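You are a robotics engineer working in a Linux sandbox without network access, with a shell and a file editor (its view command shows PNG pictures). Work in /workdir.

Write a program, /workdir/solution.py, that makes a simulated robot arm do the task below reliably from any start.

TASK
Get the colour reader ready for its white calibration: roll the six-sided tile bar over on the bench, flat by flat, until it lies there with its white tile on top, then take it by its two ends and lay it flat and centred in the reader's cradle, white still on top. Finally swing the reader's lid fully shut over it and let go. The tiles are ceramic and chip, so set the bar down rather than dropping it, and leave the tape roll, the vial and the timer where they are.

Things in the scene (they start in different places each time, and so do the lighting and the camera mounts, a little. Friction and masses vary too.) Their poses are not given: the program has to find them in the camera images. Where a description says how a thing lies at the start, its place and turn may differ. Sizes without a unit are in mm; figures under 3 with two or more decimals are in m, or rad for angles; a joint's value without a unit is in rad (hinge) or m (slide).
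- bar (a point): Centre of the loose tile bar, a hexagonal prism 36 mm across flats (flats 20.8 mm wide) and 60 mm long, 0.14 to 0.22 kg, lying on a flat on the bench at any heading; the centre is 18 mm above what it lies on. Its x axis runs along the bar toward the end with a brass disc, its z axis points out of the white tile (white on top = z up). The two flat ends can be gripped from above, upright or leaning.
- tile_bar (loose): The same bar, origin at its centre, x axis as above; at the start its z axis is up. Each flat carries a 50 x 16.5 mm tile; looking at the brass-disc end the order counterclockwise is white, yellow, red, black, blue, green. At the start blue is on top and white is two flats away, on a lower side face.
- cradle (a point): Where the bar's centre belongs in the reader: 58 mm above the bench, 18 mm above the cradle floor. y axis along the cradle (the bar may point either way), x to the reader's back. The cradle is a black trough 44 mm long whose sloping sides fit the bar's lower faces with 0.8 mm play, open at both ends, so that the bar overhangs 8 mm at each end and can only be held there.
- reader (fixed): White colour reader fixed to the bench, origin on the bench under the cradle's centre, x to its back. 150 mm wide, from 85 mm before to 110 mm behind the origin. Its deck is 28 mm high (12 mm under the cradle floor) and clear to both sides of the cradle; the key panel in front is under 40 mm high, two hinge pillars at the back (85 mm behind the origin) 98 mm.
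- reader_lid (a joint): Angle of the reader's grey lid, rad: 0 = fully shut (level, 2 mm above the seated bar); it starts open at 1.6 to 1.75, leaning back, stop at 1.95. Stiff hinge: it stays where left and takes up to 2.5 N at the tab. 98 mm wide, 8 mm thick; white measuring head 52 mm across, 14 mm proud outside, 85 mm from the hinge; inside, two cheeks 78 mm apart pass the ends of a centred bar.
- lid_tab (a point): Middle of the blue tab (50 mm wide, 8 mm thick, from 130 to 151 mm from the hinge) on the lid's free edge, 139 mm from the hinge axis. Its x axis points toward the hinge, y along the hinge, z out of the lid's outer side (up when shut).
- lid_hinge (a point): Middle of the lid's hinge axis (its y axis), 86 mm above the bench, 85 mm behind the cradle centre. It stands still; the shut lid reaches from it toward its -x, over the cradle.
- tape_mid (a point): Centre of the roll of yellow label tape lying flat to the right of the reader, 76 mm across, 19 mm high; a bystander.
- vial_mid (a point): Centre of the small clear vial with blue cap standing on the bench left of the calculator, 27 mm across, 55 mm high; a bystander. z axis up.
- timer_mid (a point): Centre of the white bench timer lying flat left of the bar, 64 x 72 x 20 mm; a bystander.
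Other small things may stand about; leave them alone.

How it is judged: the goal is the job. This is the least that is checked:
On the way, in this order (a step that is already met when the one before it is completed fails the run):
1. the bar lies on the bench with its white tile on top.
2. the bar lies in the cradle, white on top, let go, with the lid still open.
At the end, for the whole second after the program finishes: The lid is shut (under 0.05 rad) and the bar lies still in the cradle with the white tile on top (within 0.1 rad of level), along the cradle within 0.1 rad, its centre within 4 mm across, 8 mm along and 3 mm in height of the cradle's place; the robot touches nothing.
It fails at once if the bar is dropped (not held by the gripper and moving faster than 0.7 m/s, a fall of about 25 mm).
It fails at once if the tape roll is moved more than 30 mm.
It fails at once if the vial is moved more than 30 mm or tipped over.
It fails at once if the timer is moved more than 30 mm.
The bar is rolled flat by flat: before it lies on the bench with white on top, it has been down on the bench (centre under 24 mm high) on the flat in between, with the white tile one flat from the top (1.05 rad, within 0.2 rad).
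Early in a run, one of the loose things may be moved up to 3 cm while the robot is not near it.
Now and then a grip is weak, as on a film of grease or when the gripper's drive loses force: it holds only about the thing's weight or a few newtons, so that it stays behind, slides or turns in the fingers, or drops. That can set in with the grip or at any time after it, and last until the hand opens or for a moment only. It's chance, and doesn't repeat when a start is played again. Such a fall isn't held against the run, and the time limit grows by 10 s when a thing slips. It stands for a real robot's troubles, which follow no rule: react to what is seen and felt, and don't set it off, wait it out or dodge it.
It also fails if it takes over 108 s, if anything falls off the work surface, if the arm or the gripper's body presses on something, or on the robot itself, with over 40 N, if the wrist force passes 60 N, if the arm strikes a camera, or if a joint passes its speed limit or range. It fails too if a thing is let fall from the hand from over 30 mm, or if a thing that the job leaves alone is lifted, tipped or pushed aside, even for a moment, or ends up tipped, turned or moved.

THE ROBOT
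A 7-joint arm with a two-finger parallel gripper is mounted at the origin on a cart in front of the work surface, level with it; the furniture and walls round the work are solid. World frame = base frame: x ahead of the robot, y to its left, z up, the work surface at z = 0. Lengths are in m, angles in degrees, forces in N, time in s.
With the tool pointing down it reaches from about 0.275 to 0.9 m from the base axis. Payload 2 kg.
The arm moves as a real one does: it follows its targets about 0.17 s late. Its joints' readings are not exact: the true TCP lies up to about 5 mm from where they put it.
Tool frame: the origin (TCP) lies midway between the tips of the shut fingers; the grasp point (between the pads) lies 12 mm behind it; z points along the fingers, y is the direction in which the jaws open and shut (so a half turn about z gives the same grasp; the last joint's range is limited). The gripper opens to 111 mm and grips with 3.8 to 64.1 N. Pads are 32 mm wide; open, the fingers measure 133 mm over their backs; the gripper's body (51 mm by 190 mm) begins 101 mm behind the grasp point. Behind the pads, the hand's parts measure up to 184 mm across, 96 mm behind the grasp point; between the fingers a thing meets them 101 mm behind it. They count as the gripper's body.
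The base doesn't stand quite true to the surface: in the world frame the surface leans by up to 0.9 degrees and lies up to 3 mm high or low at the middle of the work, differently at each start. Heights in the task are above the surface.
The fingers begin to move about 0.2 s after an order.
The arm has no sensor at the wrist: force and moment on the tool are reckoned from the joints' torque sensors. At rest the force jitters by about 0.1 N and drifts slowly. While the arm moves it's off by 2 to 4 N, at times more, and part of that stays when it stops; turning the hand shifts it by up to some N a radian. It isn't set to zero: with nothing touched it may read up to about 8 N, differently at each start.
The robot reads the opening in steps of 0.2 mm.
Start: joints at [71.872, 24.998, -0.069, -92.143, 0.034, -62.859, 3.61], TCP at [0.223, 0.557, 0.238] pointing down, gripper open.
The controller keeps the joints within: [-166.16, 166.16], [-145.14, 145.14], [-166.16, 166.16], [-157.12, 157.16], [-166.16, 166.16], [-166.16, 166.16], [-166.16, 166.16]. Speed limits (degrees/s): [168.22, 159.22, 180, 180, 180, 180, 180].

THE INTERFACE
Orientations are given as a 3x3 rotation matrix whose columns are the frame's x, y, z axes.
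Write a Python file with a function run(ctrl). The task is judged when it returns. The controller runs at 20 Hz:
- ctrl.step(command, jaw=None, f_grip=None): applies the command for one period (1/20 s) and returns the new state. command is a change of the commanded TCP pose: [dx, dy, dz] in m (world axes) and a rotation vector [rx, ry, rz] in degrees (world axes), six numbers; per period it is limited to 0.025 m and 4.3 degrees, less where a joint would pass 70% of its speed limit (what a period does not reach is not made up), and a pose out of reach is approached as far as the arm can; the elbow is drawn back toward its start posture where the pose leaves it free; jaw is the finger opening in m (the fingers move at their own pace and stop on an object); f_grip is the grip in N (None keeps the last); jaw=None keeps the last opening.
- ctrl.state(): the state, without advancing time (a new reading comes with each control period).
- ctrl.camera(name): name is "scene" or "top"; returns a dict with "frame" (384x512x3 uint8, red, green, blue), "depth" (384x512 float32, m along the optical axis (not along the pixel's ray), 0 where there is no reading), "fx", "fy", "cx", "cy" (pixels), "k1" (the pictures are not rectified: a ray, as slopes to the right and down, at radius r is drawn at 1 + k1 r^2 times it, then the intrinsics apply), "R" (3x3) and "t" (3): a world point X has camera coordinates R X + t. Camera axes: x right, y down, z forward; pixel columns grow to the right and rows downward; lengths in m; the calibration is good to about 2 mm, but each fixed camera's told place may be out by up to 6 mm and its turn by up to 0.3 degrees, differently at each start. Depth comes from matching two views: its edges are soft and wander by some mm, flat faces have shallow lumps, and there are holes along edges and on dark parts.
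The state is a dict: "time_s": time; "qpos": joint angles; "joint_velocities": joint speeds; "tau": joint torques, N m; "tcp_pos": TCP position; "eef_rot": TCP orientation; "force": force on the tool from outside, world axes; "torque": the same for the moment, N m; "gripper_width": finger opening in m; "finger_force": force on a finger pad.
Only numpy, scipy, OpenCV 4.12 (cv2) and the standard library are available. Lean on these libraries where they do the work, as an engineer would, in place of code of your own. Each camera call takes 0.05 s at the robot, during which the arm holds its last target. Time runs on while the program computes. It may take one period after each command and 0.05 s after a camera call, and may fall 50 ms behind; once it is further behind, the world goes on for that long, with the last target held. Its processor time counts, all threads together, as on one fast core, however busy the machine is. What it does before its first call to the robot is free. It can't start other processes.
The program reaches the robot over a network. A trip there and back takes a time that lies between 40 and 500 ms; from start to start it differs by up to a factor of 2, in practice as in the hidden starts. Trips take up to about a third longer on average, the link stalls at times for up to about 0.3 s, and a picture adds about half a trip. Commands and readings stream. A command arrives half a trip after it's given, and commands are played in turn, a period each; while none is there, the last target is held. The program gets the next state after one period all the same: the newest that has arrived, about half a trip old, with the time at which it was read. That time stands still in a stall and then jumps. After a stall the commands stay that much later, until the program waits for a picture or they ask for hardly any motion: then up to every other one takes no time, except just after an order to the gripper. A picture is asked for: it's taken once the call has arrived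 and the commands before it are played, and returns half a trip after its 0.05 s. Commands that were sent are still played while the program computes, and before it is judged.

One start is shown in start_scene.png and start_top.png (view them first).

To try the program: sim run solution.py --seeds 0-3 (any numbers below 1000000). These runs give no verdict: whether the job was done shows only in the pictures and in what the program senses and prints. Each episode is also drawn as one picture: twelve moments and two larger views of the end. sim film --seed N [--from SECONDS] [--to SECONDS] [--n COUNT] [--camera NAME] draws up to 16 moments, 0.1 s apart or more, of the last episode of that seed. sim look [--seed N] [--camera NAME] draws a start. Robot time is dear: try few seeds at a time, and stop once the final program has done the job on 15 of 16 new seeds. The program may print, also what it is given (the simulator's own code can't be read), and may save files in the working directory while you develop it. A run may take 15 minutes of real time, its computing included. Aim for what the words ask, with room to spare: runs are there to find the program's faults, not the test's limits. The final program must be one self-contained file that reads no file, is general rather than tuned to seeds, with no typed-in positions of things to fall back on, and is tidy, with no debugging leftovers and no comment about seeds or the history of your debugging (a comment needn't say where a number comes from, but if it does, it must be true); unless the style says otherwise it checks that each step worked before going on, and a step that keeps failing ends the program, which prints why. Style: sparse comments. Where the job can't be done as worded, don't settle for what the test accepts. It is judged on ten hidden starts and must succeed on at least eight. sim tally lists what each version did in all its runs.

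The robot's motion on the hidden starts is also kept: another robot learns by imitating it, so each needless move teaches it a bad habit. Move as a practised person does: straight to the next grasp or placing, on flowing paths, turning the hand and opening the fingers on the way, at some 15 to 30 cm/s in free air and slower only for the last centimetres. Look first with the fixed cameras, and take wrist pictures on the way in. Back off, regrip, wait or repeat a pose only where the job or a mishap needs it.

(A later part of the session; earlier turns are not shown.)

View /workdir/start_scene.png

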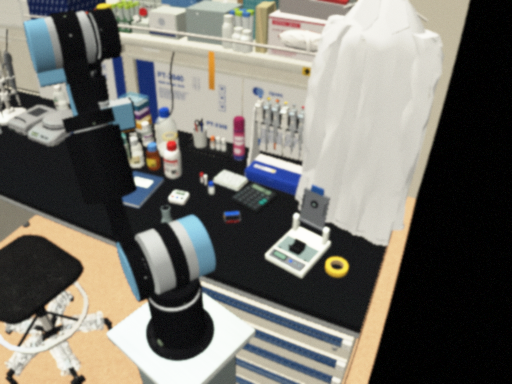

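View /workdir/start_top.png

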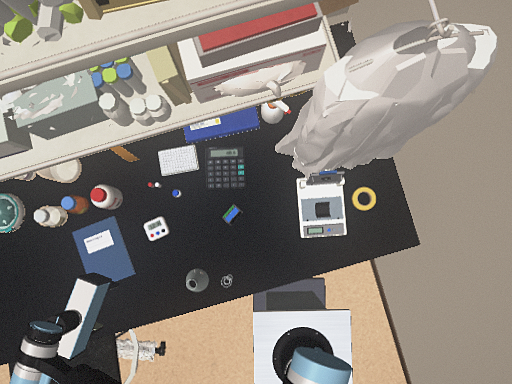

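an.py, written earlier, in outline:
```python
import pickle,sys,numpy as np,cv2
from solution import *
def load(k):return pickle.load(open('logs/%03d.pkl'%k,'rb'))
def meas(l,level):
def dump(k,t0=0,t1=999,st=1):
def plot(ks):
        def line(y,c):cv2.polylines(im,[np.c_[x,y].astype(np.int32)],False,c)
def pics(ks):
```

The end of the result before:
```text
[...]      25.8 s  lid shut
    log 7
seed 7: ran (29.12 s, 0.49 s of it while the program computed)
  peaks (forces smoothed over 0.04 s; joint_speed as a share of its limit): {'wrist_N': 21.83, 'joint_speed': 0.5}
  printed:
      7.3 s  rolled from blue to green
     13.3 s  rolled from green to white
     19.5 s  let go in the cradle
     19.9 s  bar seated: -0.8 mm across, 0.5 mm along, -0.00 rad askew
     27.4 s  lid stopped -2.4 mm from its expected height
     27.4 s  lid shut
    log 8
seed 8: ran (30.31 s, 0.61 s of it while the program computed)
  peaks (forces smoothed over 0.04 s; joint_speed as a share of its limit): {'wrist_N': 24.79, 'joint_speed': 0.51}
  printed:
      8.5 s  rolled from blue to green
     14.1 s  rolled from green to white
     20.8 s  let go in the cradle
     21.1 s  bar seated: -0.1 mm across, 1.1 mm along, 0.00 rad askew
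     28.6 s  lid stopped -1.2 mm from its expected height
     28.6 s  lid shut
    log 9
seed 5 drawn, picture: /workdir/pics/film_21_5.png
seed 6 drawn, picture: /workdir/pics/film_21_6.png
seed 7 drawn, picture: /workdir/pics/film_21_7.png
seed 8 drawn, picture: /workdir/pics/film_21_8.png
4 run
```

```bash
cd /workdir; python3 -c "
from an import *
np.set_printoptions(suppress=True,linewidth=200)
K=[5,6,7,8,9,10]
for k in K:survey(k)
plot(K);pics(K)"; sim film --seed 5 --from 12.5 --to 23 --n 16 --camera top
```

View /workdir/pics/p.png

View /workdir/pics/q.png

```text
log 5 reader [ 0.469 -0.076] 2 tilt [-0.88 -0.08]
  t3.2 [-40. -30.] [-1.8 -2.7] depth dz 1.1 z0 0.0 res [0.1 1.4 1.2 0.  0. ] q [  87.   49.  -37. -113.   -6.  -29.  105.]
  t8.3 [-40.  30.] [-0.8 -1.7] depth dz 6.0 z0 -0.0 res [ 0.2  0.4  0.1  0.  -0. ] q [   7.   44.   16. -100.   18.  -53.   47.]
  t13.6 [-40.  30.] [-0.6 -1.6] depth dz 6.2 z0 2.4 res [ 0.1  0.5 -0.  -0.  -0. ] q [  6.  45.  15. -98.  18. -55.  46.]
  t18.1 [  2. -23.] [ 1.1 -4.2] depth dz 0.7 z0 4.0 res [ 0.6  2.5  0.6  0.2 -0.1] q [ -10.   19.    2. -143.  -37.    7.   26.]
  t20.6 [  2. -23.] [ 1.3 -3.2] depth dz 2.7 z0 4.0 res [ 0.3  0.4  0.2 -0.  -0.1] q [ -11.   24.    5. -142.  -11.   10.    1.]
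  t27.8 [ 2. -8.] None depth dz nan z0 4.8 res [ 0.1  0.2 -0.1 -0.  -0. ] q [  -1.   14.   -7. -131.    7.  -27.  -15.]
log 6 reader [ 0.48  -0.007] -12 tilt [-0.48 -0.74]
  t2.5 [104.  30.] [2.8 5.2] depth dz 2.5 z0 0.0 res [ 0.4  1.   2.2  0.1 -0.2] q [ 57.  46.  -5. -92. -22. -62. -37.]
  t6.9 [103. -38.] [4.3 5.2] depth dz -1.5 z0 0.1 res [-0.1  0.3  0.3  0.  -0. ] q [ -13.   42.   36. -116.   32.  -30. -116.]
  t12.3 [104. -30.] [3.6 4.8] depth dz -0.5 z0 -2.1 res [-0.2  0.  -0.1  0.  -0. ] q [  -2.   39.   25. -114.   31.  -31. -113.]
  t16.3 [-12. -23.] [4.8 1.4] depth dz -5.4 z0 0.5 res [-0.2  1.2  0.3  0.1  0. ] q [  25.   25.  -21. -131.   33.   -4.  -14.]
  t18.4 [-12. -23.] [5.  3.1] depth dz -9.3 z0 0.4 res [ 0.3  0.1  0.2  0.  -0.1] q [  18.   27.  -12. -135.   23.    5.   -3.]
  t26.0 [-12.  -8.] None depth dz nan z0 -1.6 res [ 0.1  0.4  0.2  0.  -0. ] q [  19.   15.  -13. -129.    4.  -28.   15.]
log 7 reader [ 0.445 -0.056] -3 tilt [ 0.23 -0.08]
  t2.9 [ 33. -30.] [-1.3 -0.4] depth dz 2.1 z0 0.0 res [-0.2  1.4  0.8  0.2 -0.1] q [  39.   26.   -2. -140.    4.   16.    1.]
  t6.9 [32. 30.] [-3.4  1. ] depth dz -2.9 z0 0.0 res [ 0.1  0.1  0.3  0.  -0. ] q [ 32.  53.   4. -81.  -2. -76.   4.]
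  t11.6 [33. 30.] [-3.7  0.9] depth dz 0.4 z0 -2.0 res [ 0.1  0.1  0.3  0.  -0. ] q [ 32.  55.   4. -76.  -2. -79.   4.]
  t16.1 [ -3. -23.] [-0.1 -0.5] depth dz -5.9 z0 -2.7 res [ 0.2 -0.2  0.7 -0.  -0.1] q [  -1.   17.   -1. -140.    8.   -0.   -7.]
  t19.1 [ -3. -23.] [0.6 1.5] depth dz -9.0 z0 -2.7 res [-0.  -0.  -0.2 -0.   0. ] q [  -4.   22.    2. -142.   10.    7.   -9.]
  t26.0 [-3. -8.] None depth dz nan z0 -2.4 res [-0.  -0.  -0.4 -0.   0. ] q [   7.   12.  -11. -132.    5.  -29.   -4.]
log 8 reader [0.473 0.008] -8 tilt [-0.82 -0.68]
  t2.7 [33. 30.] [-4.  1.] depth dz -3.7 z0 0.0 res [-0.3  1.7  1.4  0.1 -0.2] q [ 40.  53.   2. -71.   3. -84.   8.]
  t7.3 [ 33. -30.] [-2.7  0.8] depth dz -3.7 z0 -0.0 res [-0.2 -0.1 -0.  -0.   0. ] q [  55.   37.   -9. -132.   11.   19.    6.]
  t13.3 [ 33. -30.] [-2.9  0.3] depth dz -8.7 z0 -2.4 res [ 0.1  0.2  0.2 -0.  -0. ] q [  55.   36.   -7. -135.   12.   21.    5.]
  t17.2 [ -8. -23.] [-0.4  0.9] depth dz -6.6 z0 -3.6 res [ 0.3  1.7  0.7  0.2 -0.1] q [  24.   23.  -17. -135.   10.   -1.    8.]
  t19.9 [ -8. -23.] [-0.3  1.1] depth dz -0.6 z0 -3.6 res [ 0.1  0.4  0.1 -0.  -0. ] q [  19.   27.  -11. -137.   12.    6.    5.]
  t27.7 [-8. -8.] None depth dz nan z0 -3.0 res [ 0.1  0.6 -0.1  0.  -0. ] q [  20.   15.  -12. -130.    3.  -27.   13.]
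log 9 reader [0.45  0.028] 8 tilt [-0.07 -0.01]
  t3.5 [ 46. -30.] [-0.7 -1.1] depth dz -5.4 z0 0.0 res [-0.2  2.   0.8  0.2 -0.1] q [  -7.   23.   36. -143.   15.   11.  -37.]
  t8.5 [46. 30.] [-0.6 -0.4] depth dz 2.7 z0 -0.0 res [ 0.3  0.4  0.2  0.  -0.1] q [ 36.  53.   0. -84.  -5. -73.  -7.]
  t14.1 [46. 30.] [-0.9 -0.2] depth dz 1.8 z0 -0.2 res [ 0.3  0.4  0.2  0.  -0.1] q [ 36.  53.   2. -82.  -6. -75.  -5.]
  t18.6 [  8. -23.] [-0.3 -2.7] depth dz -2.3 z0 0.1 res [-0.   1.6  0.5  0.1 -0.1] q [   8.   17.   -0. -140.   14.   -0.  -14.]
  t21.1 [  8. -23.] [-0.3 -2.1] depth dz -2.2 z0 0.1 res [ 0.1  0.4  0.1  0.  -0. ] q [   6.   22.    4. -142.   12.    7.  -12.]
  t28.9 [ 8. -8.] None depth dz nan z0 -1.4 res [ 0.1  0.5 -0.1  0.  -0. ] q [  19.   13.  -11. -132.    5.  -28.   -5.]
log 10 reader [0.422 0.027] -6 tilt [-0.06 -0.8 ]
  t2.5 [122.  30.] [-1.   3.3] depth dz 1.0 z0 0.0 res [ 0.4  0.7  1.5  0.1 -0.1] q [  67.   39.   -8. -111.  -28.  -48.  -39.]
  t7.3 [122. -30.] [-0.1  3.3] depth dz 3.4 z0 0.0 res [-0.  -0.  -0.1 -0.   0. ] q [  -2.   38.   26. -116.   24.  -37. -122.]
  t12.3 [122. -30.] [-0.3  3.4] depth dz -0.9 z0 1.3 res [-0.3  0.  -0.4  0.  -0. ] q [   2.   39.   21. -113.   27.  -40. -126.]
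  t15.4 [ 82. -23.] [0.2 3.6] depth dz -9.6 z0 2.0 res [-0.1 -0.1 -0.4 -0.   0. ] q [  15.   26.    9. -124.   44.  -25. -100.]
  t16.9 [ 78. -16.] None depth dz nan z0 2.0 res [ 0.9 -1.2  0.8 -0.1 -0. ] q [  44.   20.   -3. -120.   23.  -28.  -57.]
  t18.4 [104. -23.] [0.3 3.8] depth dz -10.4 z0 2.0 res [-0.   0.6  0.7  0.1 -0. ] q [  28.   21.   10. -119.   33.  -35.  -93.]
  t23.3 [ -6. -23.] [0.1 2.3] depth dz -0.9 z0 2.0 res [-0.5 -0.2 -0.2 -0.1  0.1] q [  29.   21.  -19. -137.   40.   -1.  -22.]
  t25.5 [ -6. -23.] [-0.   3.4] depth dz -4.8 z0 2.0 res [-0.2  0.  -0.4  0.   0. ] q [  19.   24.   -7. -142.   27.    9.   -7.]
  t32.3 [-6. -8.] None depth dz nan z0 0.9 res [-0.2 -0.1 -0.6  0.   0. ] q [  27.   12.  -16. -135.    3.  -26.   15.]
picture: /workdir/pics/part_0_5.png
```

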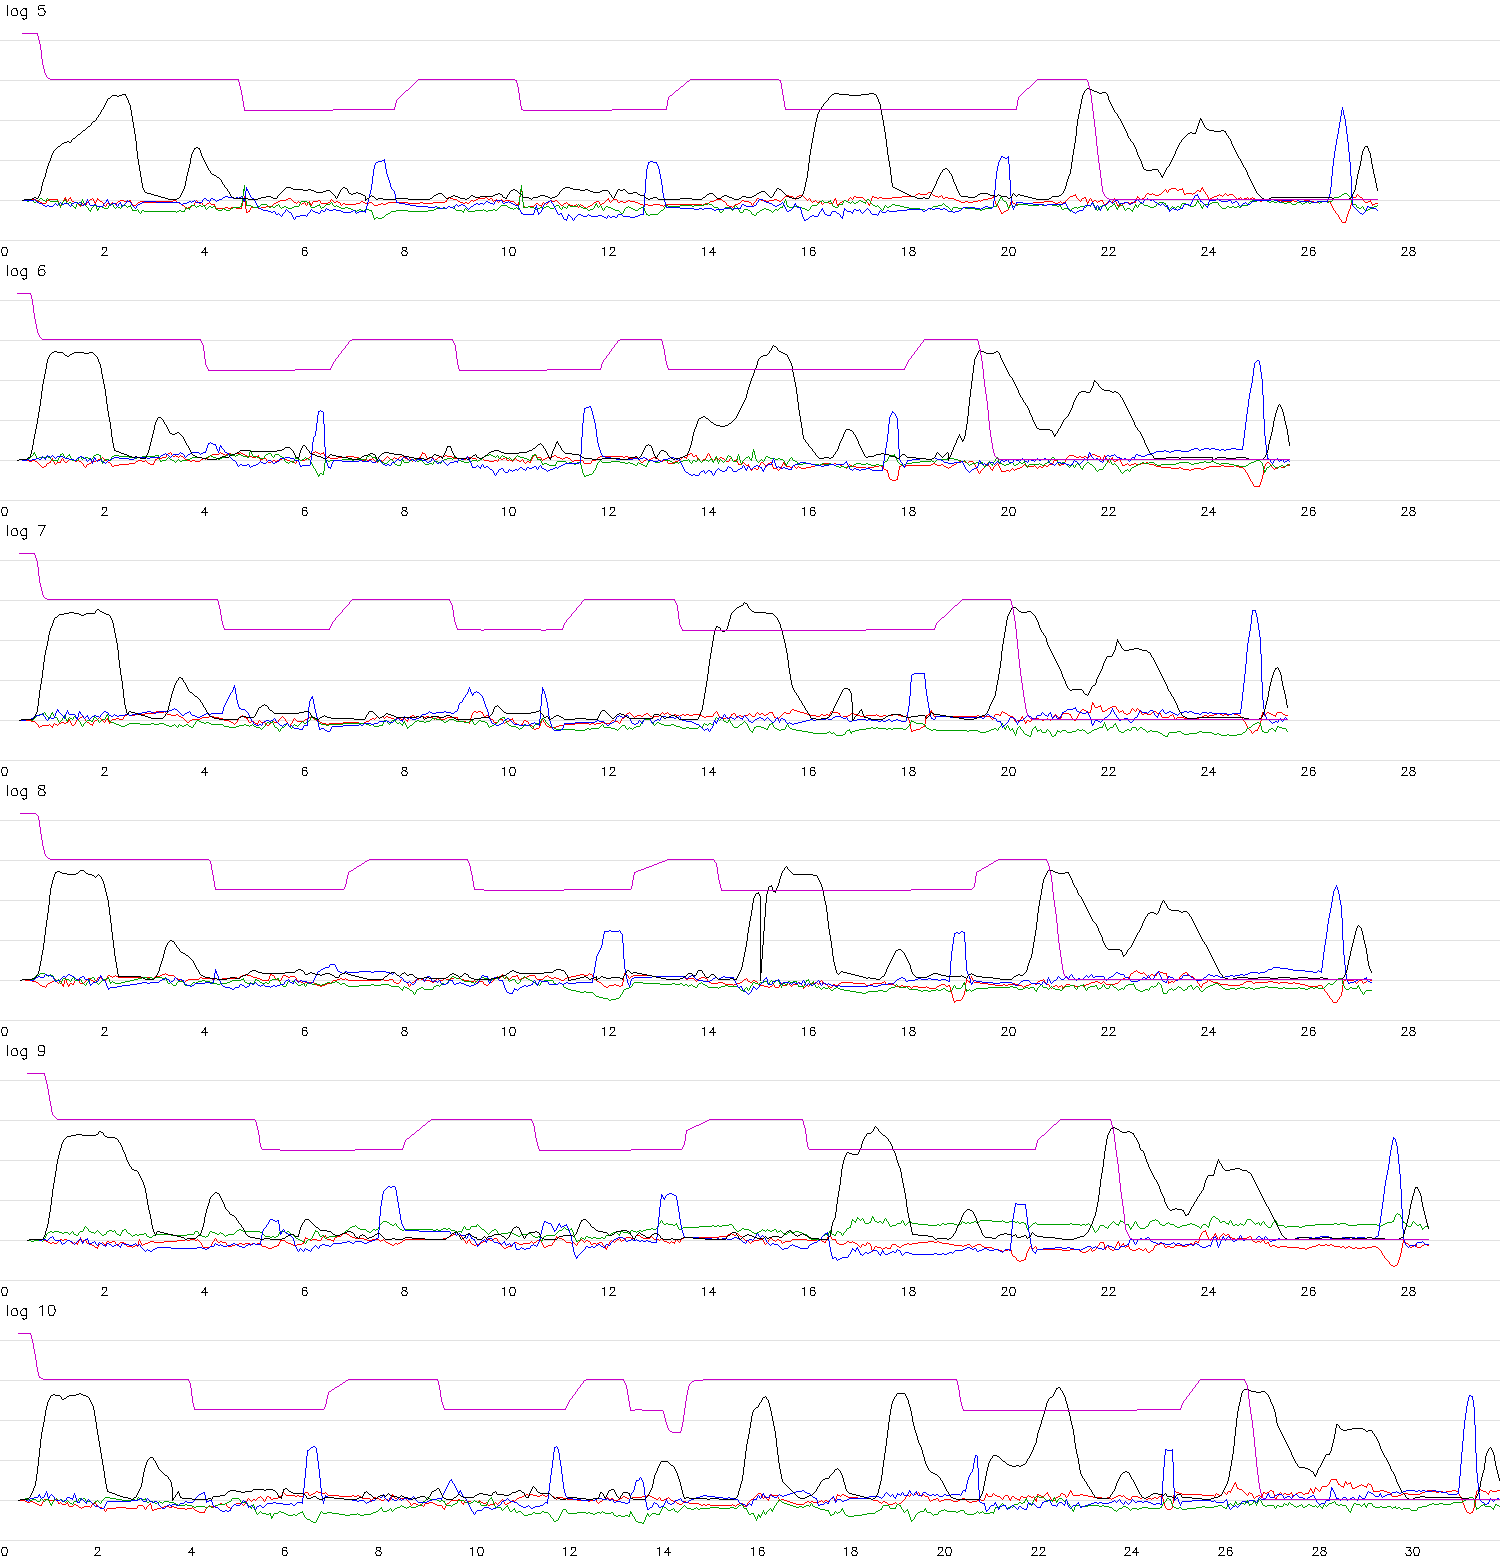

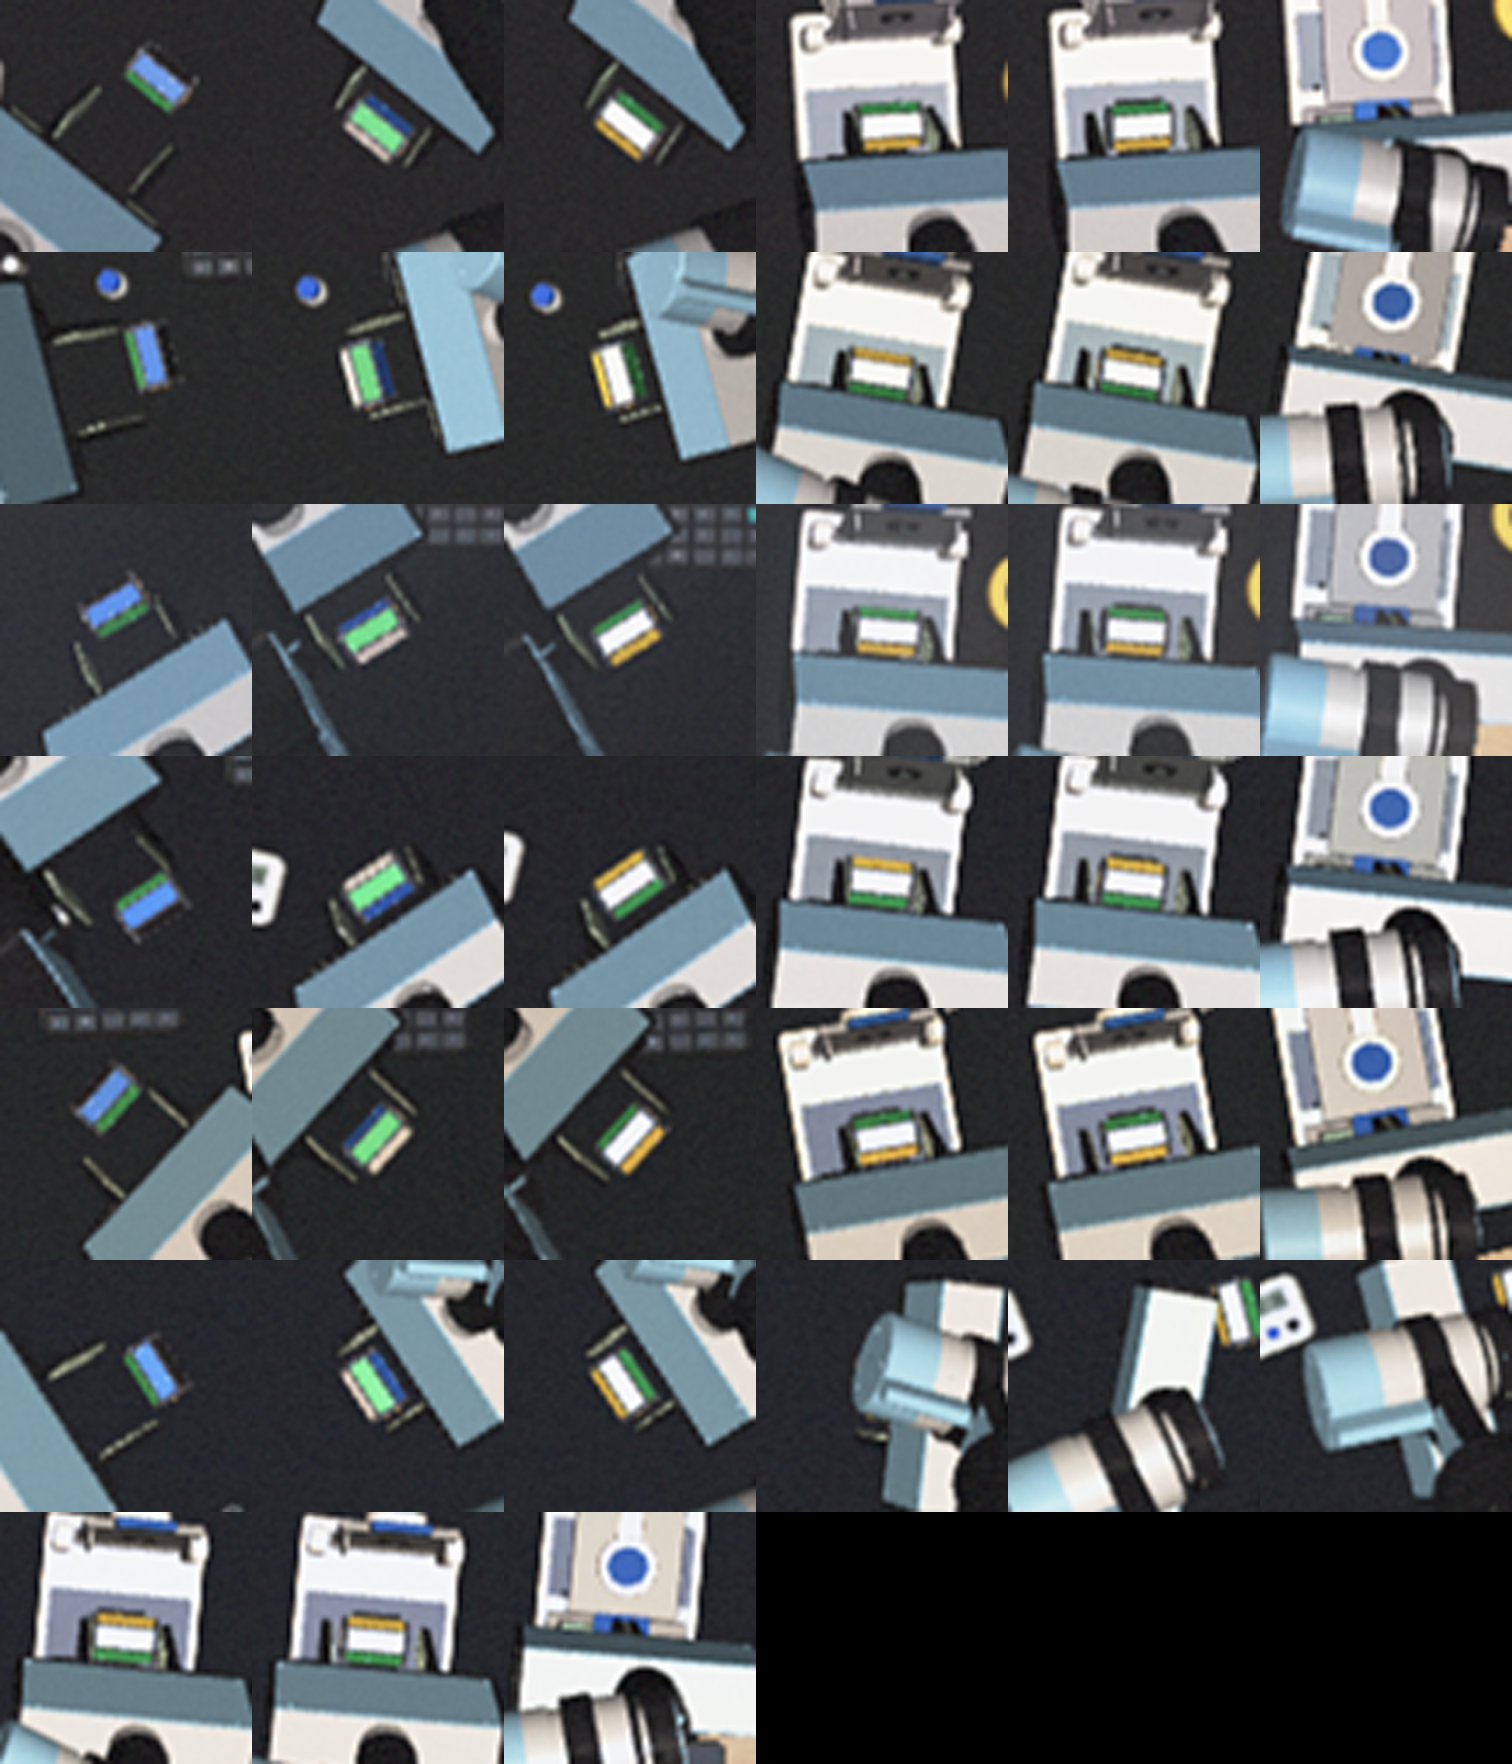

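```bash
cd /workdir; python3 -c "
from an import *
dump(8,5.6,7.0);print();dump(7,5.6,6.5);print();dump(7,10.3,11.1);print();dump(10,13.0,14.6)"
```

View /workdir/pics/part_0_5.png

```text
5.62 follow<roll            [429.4 361.   22.3  32.7 -25.2] z24.1 [ 0.6 -2.7 -1.1] w60.1 f12.0
5.67 follow<roll            [428.9 360.7  22.   32.7 -27. ] z23.9 [ 1.9 -3.4 -1. ] w60.1 f12.0
5.72 follow<roll            [428.5 360.5  21.8  32.7 -28.4] z23.6 [ 1.9 -3.3 -0.5] w60.1 f12.0
5.77 follow<roll            [428.3 360.3  21.6  32.7 -29.3] z23.3 [ 1.4 -2.1  0.1] w60.1 f12.0
5.82 follow<roll            [428.2 360.2  21.5  32.7 -29.8] z23.2 [ 1.5 -2.4 -0.6] w60.1 f12.0
5.87 follow<roll            [428.1 360.2  21.5  32.7 -30. ] z23.2 [ 1.5 -2.3 -0.9] w60.1 f12.0
5.91 follow<roll            [428.1 360.2  21.5  32.7 -30. ] z23.1 [ 1.2 -2.4  0. ] w60.1 f12.0
5.97 touch<set_down         [428.1 360.2  20.9  32.7 -30. ] z22.6 [ 0.2 -3.2 -0.6] w60.1 f12.0
6.02 touch<set_down         [428.1 360.2  20.3  32.7 -30. ] z22.0 [ 0.3 -3.3 -0.1] w60.1 f12.0
6.07 touch<set_down         [428.1 360.2  19.7  32.7 -30. ] z21.5 [-0.1 -2.8 -0.5] w60.1 f12.0
6.12 touch<set_down         [428.1 360.2  19.1  32.7 -30. ] z21.2 [ 0.1 -3.3 -0.4] w60.1 f6.0
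6.16 touch<set_down         [428.1 360.2  18.5  32.7 -30. ] z21.3 [ 0.2 -2.8 -0.6] w60.1 f6.0
6.22 touch<set_down         [428.1 360.2  17.9  32.7 -30. ] z21.6 [ 0.2 -2.7 -0.9] w60.1 f6.0
6.27 touch<set_down         [428.1 360.2  17.3  32.7 -30. ] z21.9 [ 0.  -3.  -0.4] w60.1 f6.0
6.32 touch<set_down         [428.1 360.2  16.9  32.7 -30. ] z22.0 [-0.4 -2.6  0.7] w60.1 f6.0
6.37 touch<set_down         [428.1 360.2  16.9  32.7 -30. ] z21.7 [-0.8 -2.9  2.1] w60.1 f6.0
6.41 touch<set_down         [428.1 360.2  16.7  32.7 -30. ] z21.2 [-0.9 -3.1  2.4] w60.1 f6.0
6.47 touch<set_down         [428.1 360.2  16.2  32.7 -30. ] z20.4 [-0.8 -2.8  2.9] w60.1 f6.0
6.52 touch<set_down         [428.1 360.2  20.4  32.7 -30. ] z19.5 [-0.5 -2.7  3.1] w60.1 f6.0
6.57 wait<open              [428.1 360.2  20.4  32.7 -30. ] z18.7 [-0.3 -2.5  3. ] w60.1 f6.0
6.62 wait<open              [428.1 360.2  20.4  32.7 -30. ] z18.1 [-0.2 -2.6  3.9] w60.1 f6.0
6.67 wait<open              [428.1 360.2  20.4  32.7 -30. ] z17.6 [ 0.5 -2.3  3.8] w60.1 f6.0
6.72 wait<open              [428.1 360.2  20.4  32.7 -30. ] z17.4 [ 0.6 -2.2  3.6] w60.1 f6.0
6.77 wait<open              [428.1 360.2  20.4  32.7 -30. ] z17.5 [ 0.9 -2.4  2.1] w60.1 f6.0
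6.82 wait<open              [428.1 360.2  20.4  32.7 -30. ] z17.8 [ 1.1 -2.8  1.7] w60.1 f6.0
6.87 wait<open              [428.1 360.2  20.4  32.7 -30. ] z18.6 [ 0.9 -2.5  1.5] w60.1 f6.0
6.92 wait<open              [428.1 360.2  20.4  32.7 -30. ] z19.5 [ 1.  -2.8  2. ] w62.1 f0.0
6.97 wait<open              [428.1 360.2  20.4  32.7 -30. ] z20.2 [ 0.6 -3.4  1.9] w71.5 f0.0

5.64 follow<roll            [469.2 287.9  23.4  32.4  17.2] z24.4 [ 0.7  0.7 -1.4] w60.1 f12.0
5.69 follow<roll            [470.  288.3  23.1  32.4  19.8] z24.4 [ 0.3  1.1 -0.9] w60.1 f12.0
5.74 follow<roll            [470.7 288.8  22.7  32.4  22.3] z24.3 [-0.7  1.8 -0.8] w60.1 f12.0
5.79 follow<roll            [471.3 289.2  22.4  32.4  24.6] z24.2 [-1.7  1.  -1.6] w60.1 f12.0
5.83 follow<roll            [471.9 289.6  22.1  32.4  26.6] z24.1 [-1.   0.5 -1.2] w60.1 f12.0
5.88 follow<roll            [472.3 289.8  21.8  32.4  28.1] z24.0 [ 0.3  1.4 -1.9] w60.1 f12.0
5.94 follow<roll            [472.6 290.   21.6  32.4  29.2] z23.7 [-0.5  1.  -1.8] w60.1 f12.0
5.99 follow<roll            [472.7 290.1  21.5  32.4  29.7] z23.3 [-0.6  1.5 -2.3] w60.1 f12.0
6.04 follow<roll            [472.8 290.1  21.5  32.4  30. ] z22.8 [-0.4  2.2 -2.3] w60.1 f12.0
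6.09 follow<roll            [472.8 290.1  21.5  32.4  30. ] z21.9 [-0.2  1.7 -1.2] w60.1 f12.0
6.14 touch<set_down         [472.8 290.1  20.9  32.4  30. ] z20.9 [ 0.3  2.  -1.3] w60.1 f12.0
6.19 touch<set_down         [472.8 290.1  20.3  32.4  30. ] z20.0 [0.6 2.6 4.7] w60.1 f12.0
6.24 touch<set_down         [472.8 290.1  20.   32.4  30. ] z19.8 [0.7 3.4 6. ] w60.1 f12.0
6.29 wait<open              [472.8 290.1  20.   32.4  30. ] z19.6 [0.  2.8 3.6] w60.1 f6.0
6.34 wait<open              [472.8 290.1  20.   32.4  30. ] z19.6 [-0.3  2.3  0.4] w60.1 f6.0
6.39 wait<open              [472.8 290.1  20.   32.4  30. ] z19.7 [-0.5  1.8 -2.2] w60.1 f6.0
6.44 wait<open              [472.8 290.1  20.   32.4  30. ] z20.1 [-0.9  1.4 -2. ] w60.1 f6.0
6.49 wait<open              [472.8 290.1  20.   32.4  30. ] z20.7 [-0.9  1.4 -2.2] w60.1 f6.0

10.34 follow<roll            [487.7 302.8  23.1  33.   19.8] z23.0 [-1.1  0.7 -0.9] w60.1 f12.0
10.39 follow<roll            [488.4 303.2  22.7  33.   22.3] z22.9 [-1.6  0.3 -1.1] w60.1 f12.0
10.44 follow<roll            [489.1 303.6  22.4  33.   24.6] z22.8 [-1.4  0.8 -1.1] w60.1 f12.0
10.49 follow<roll            [489.6 304.   22.1  33.   26.6] z22.7 [-0.3  1.1 -1. ] w60.1 f12.0
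10.54 follow<roll            [490.  304.3  21.8  33.   28.1] z22.5 [-0.6  1.2 -1.2] w60.1 f12.0
10.58 follow<roll            [490.3 304.4  21.6  33.   29.2] z22.3 [-1.1  1.2 -0.9] w60.1 f12.0
10.64 follow<roll            [490.5 304.5  21.5  33.   29.7] z21.9 [-1.8  0.5 -0.7] w60.1 f12.0
10.69 follow<roll            [490.5 304.6  21.5  33.   30. ] z21.3 [-2.6  1.2 -0.6] w60.1 f12.0
10.74 follow<roll            [490.5 304.6  21.5  33.   30. ] z20.5 [-2.2  1.7 -0.9] w60.1 f12.0
10.79 touch<set_down         [490.5 304.6  20.9  33.   30. ] z19.4 [-1.9  1.4 -1.3] w60.1 f12.0
10.84 touch<set_down         [490.5 304.6  20.3  33.   30. ] z18.7 [0.3 3.  8.2] w59.9 f12.0
10.89 touch<set_down         [490.5 304.6  18.7  33.   30. ] z18.5 [-0.7  2.7  7.2] w59.9 f12.0
10.94 wait<open              [490.5 304.6  18.7  33.   30. ] z18.2 [-1.8  1.6  4.1] w60.1 f6.0
10.99 wait<open              [490.5 304.6  18.7  33.   30. ] z18.2 [-2.1  1.1  0.2] w60.1 f6.0
11.04 wait<open              [490.5 304.6  18.7  33.   30. ] z18.3 [-2.1  0.6 -2. ] w60.1 f6.0
11.09 wait<open              [490.5 304.6  18.7  33.   30. ] z18.8 [-2.1  0.5 -2.4] w60.1 f6.0

13.03 take<seat_bar          [425.  284.2  18.  122.8 -23. ] z18.2 [-0.  -5.  -0.8] w80.1 f0.0
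13.07 wait<close             [425.  284.2  18.  122.8 -23. ] z18.7 [ 0.3 -4.9 -0.5] w80.1 f0.0
13.12 wait<close             [425.  284.2  18.  122.8 -23. ] z19.1 [-0.3 -5.6 -1.2] w80.1 f0.0
13.18 wait<close             [425.  284.2  18.  122.8 -23. ] z19.2 [-0.3 -5.8 -1. ] w80.1 f0.0
13.22 wait<close             [425.  284.2  18.  122.8 -23. ] z19.0 [ 0.  -5.6 -0.9] w80.1 f0.0
13.28 wait<close             [425.  284.2  18.  122.8 -23. ] z18.7 [ 0.4 -5.9 -1.2] w80.1 f0.0
13.32 wait<close             [425.  284.2  18.  122.8 -23. ] z18.5 [ 0.8 -5.7 -1.3] w80.1 f0.0
13.38 wait<close             [425.  284.2  18.  122.8 -23. ] z18.4 [ 0.4 -5.6 -1.4] w75.3 f0.0
13.43 wait<close             [425.  284.2  18.  122.8 -23. ] z18.3 [-0.1 -5.8 -1.3] w64.2 f0.0
13.47 wait<close             [425.  284.2  18.  122.8 -23. ] z18.3 [ 0.2 -4.6  0.5] w59.9 f12.0
13.53 follow<travel          [425.  284.2  18.1 122.8 -23. ] z18.3 [ 0.5 -5.8  1.5] w59.9 f12.0
13.58 follow<travel          [425.  284.2  18.6 122.4 -23. ] z18.3 [ 0.5 -7.   4.4] w60.1 f12.0
13.63 follow<travel          [425.  284.2  19.9 121.6 -23. ] z18.3 [ 0.4 -7.3  4.3] w60.1 f12.0
13.68 follow<travel          [425.  284.2  22.2 120.2 -23. ] z18.3 [ 0.5 -7.4  4.9] w60.1 f12.0
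13.73 follow<travel          [425.  284.2  25.6 118.  -23. ] z18.3 [ 0.7 -7.5  3.7] w59.9 f12.0
13.78 follow<travel          [425.  284.1  29.8 115.1 -23. ] z18.3 [ 0.7 -6.3 -0.4] w59.9 f12.0
13.83 follow<travel          [425.  284.1  34.6 111.8 -23. ] z18.4 [ 1.  -5.1 -2.9] w59.9 f11.1
13.88 follow<travel          [424.9 284.   39.5 108.2 -23. ] z19.0 [ 0.9 -5.7 -2.8] w59.9 f10.7
13.93 follow<travel          [424.9 283.8  44.3 104.5 -23. ] z20.6 [ 0.5 -5.  -2.2] w59.9 f10.6
13.98 follow<travel          [424.9 283.5  48.9 100.8 -23. ] z24.0 [ 0.2 -5.2 -1.2] w59.9 f10.6
14.03 follow<travel          [424.9 283.1  53.3  97.2 -23. ] z27.9 [ 0.1 -5.4 -1.8] w59.9 f10.6
14.08 follow<travel          [424.9 282.6  57.5  93.5 -23. ] z32.4 [ 0.4 -5.2 -2.5] w59.9 f10.6
14.12 follow<travel          [424.9 282.   61.4  89.8 -23. ] z36.3 [-0.4 -4.3 -2.1] w59.7 f10.6
14.18 follow<travel          [424.9 281.2  65.2  86.1 -23. ] z41.2 [-0.3 -3.4 -2.3] w59.0 f10.5
14.22 follow<travel          [424.9 280.3  68.9  82.5 -23. ] z46.0 [ 0.2 -3.8 -0.4] w51.1 f0.0
14.28 wait<transfer          [424.9 280.3  68.9  82.5 -23. ] z50.6 [ 0.5 -4.3 -1.5] w47.1 f0.0
14.32 wait<transfer          [424.9 280.3  68.9  82.5 -23. ] z55.0 [-0.1 -4.4 -1.8] w45.7 f0.0
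14.38 wait<transfer          [424.9 280.3  68.9  82.5 -23. ] z59.8 [-0.6 -3.8 -1.4] w45.1 f0.0
14.43 wait<transfer          [424.9 280.3  68.9  82.5 -23. ] z62.9 [-0.6 -4.5 -0.8] w45.1 f0.0
14.47 wait<transfer          [424.9 280.3  68.9  82.5 -23. ] z66.1 [-1.  -4.9 -0.6] w45.0 f0.0
14.53 wait<transfer          [424.9 280.3  68.9  82.5 -23. ] z68.4 [-1.2 -4.  -0.2] w45.0 f0.0
14.58 wait<transfer          [424.9 280.3  68.9  82.5 -23. ] z69.3 [-1.  -3.6 -0.9] w49.7 f0.0
```

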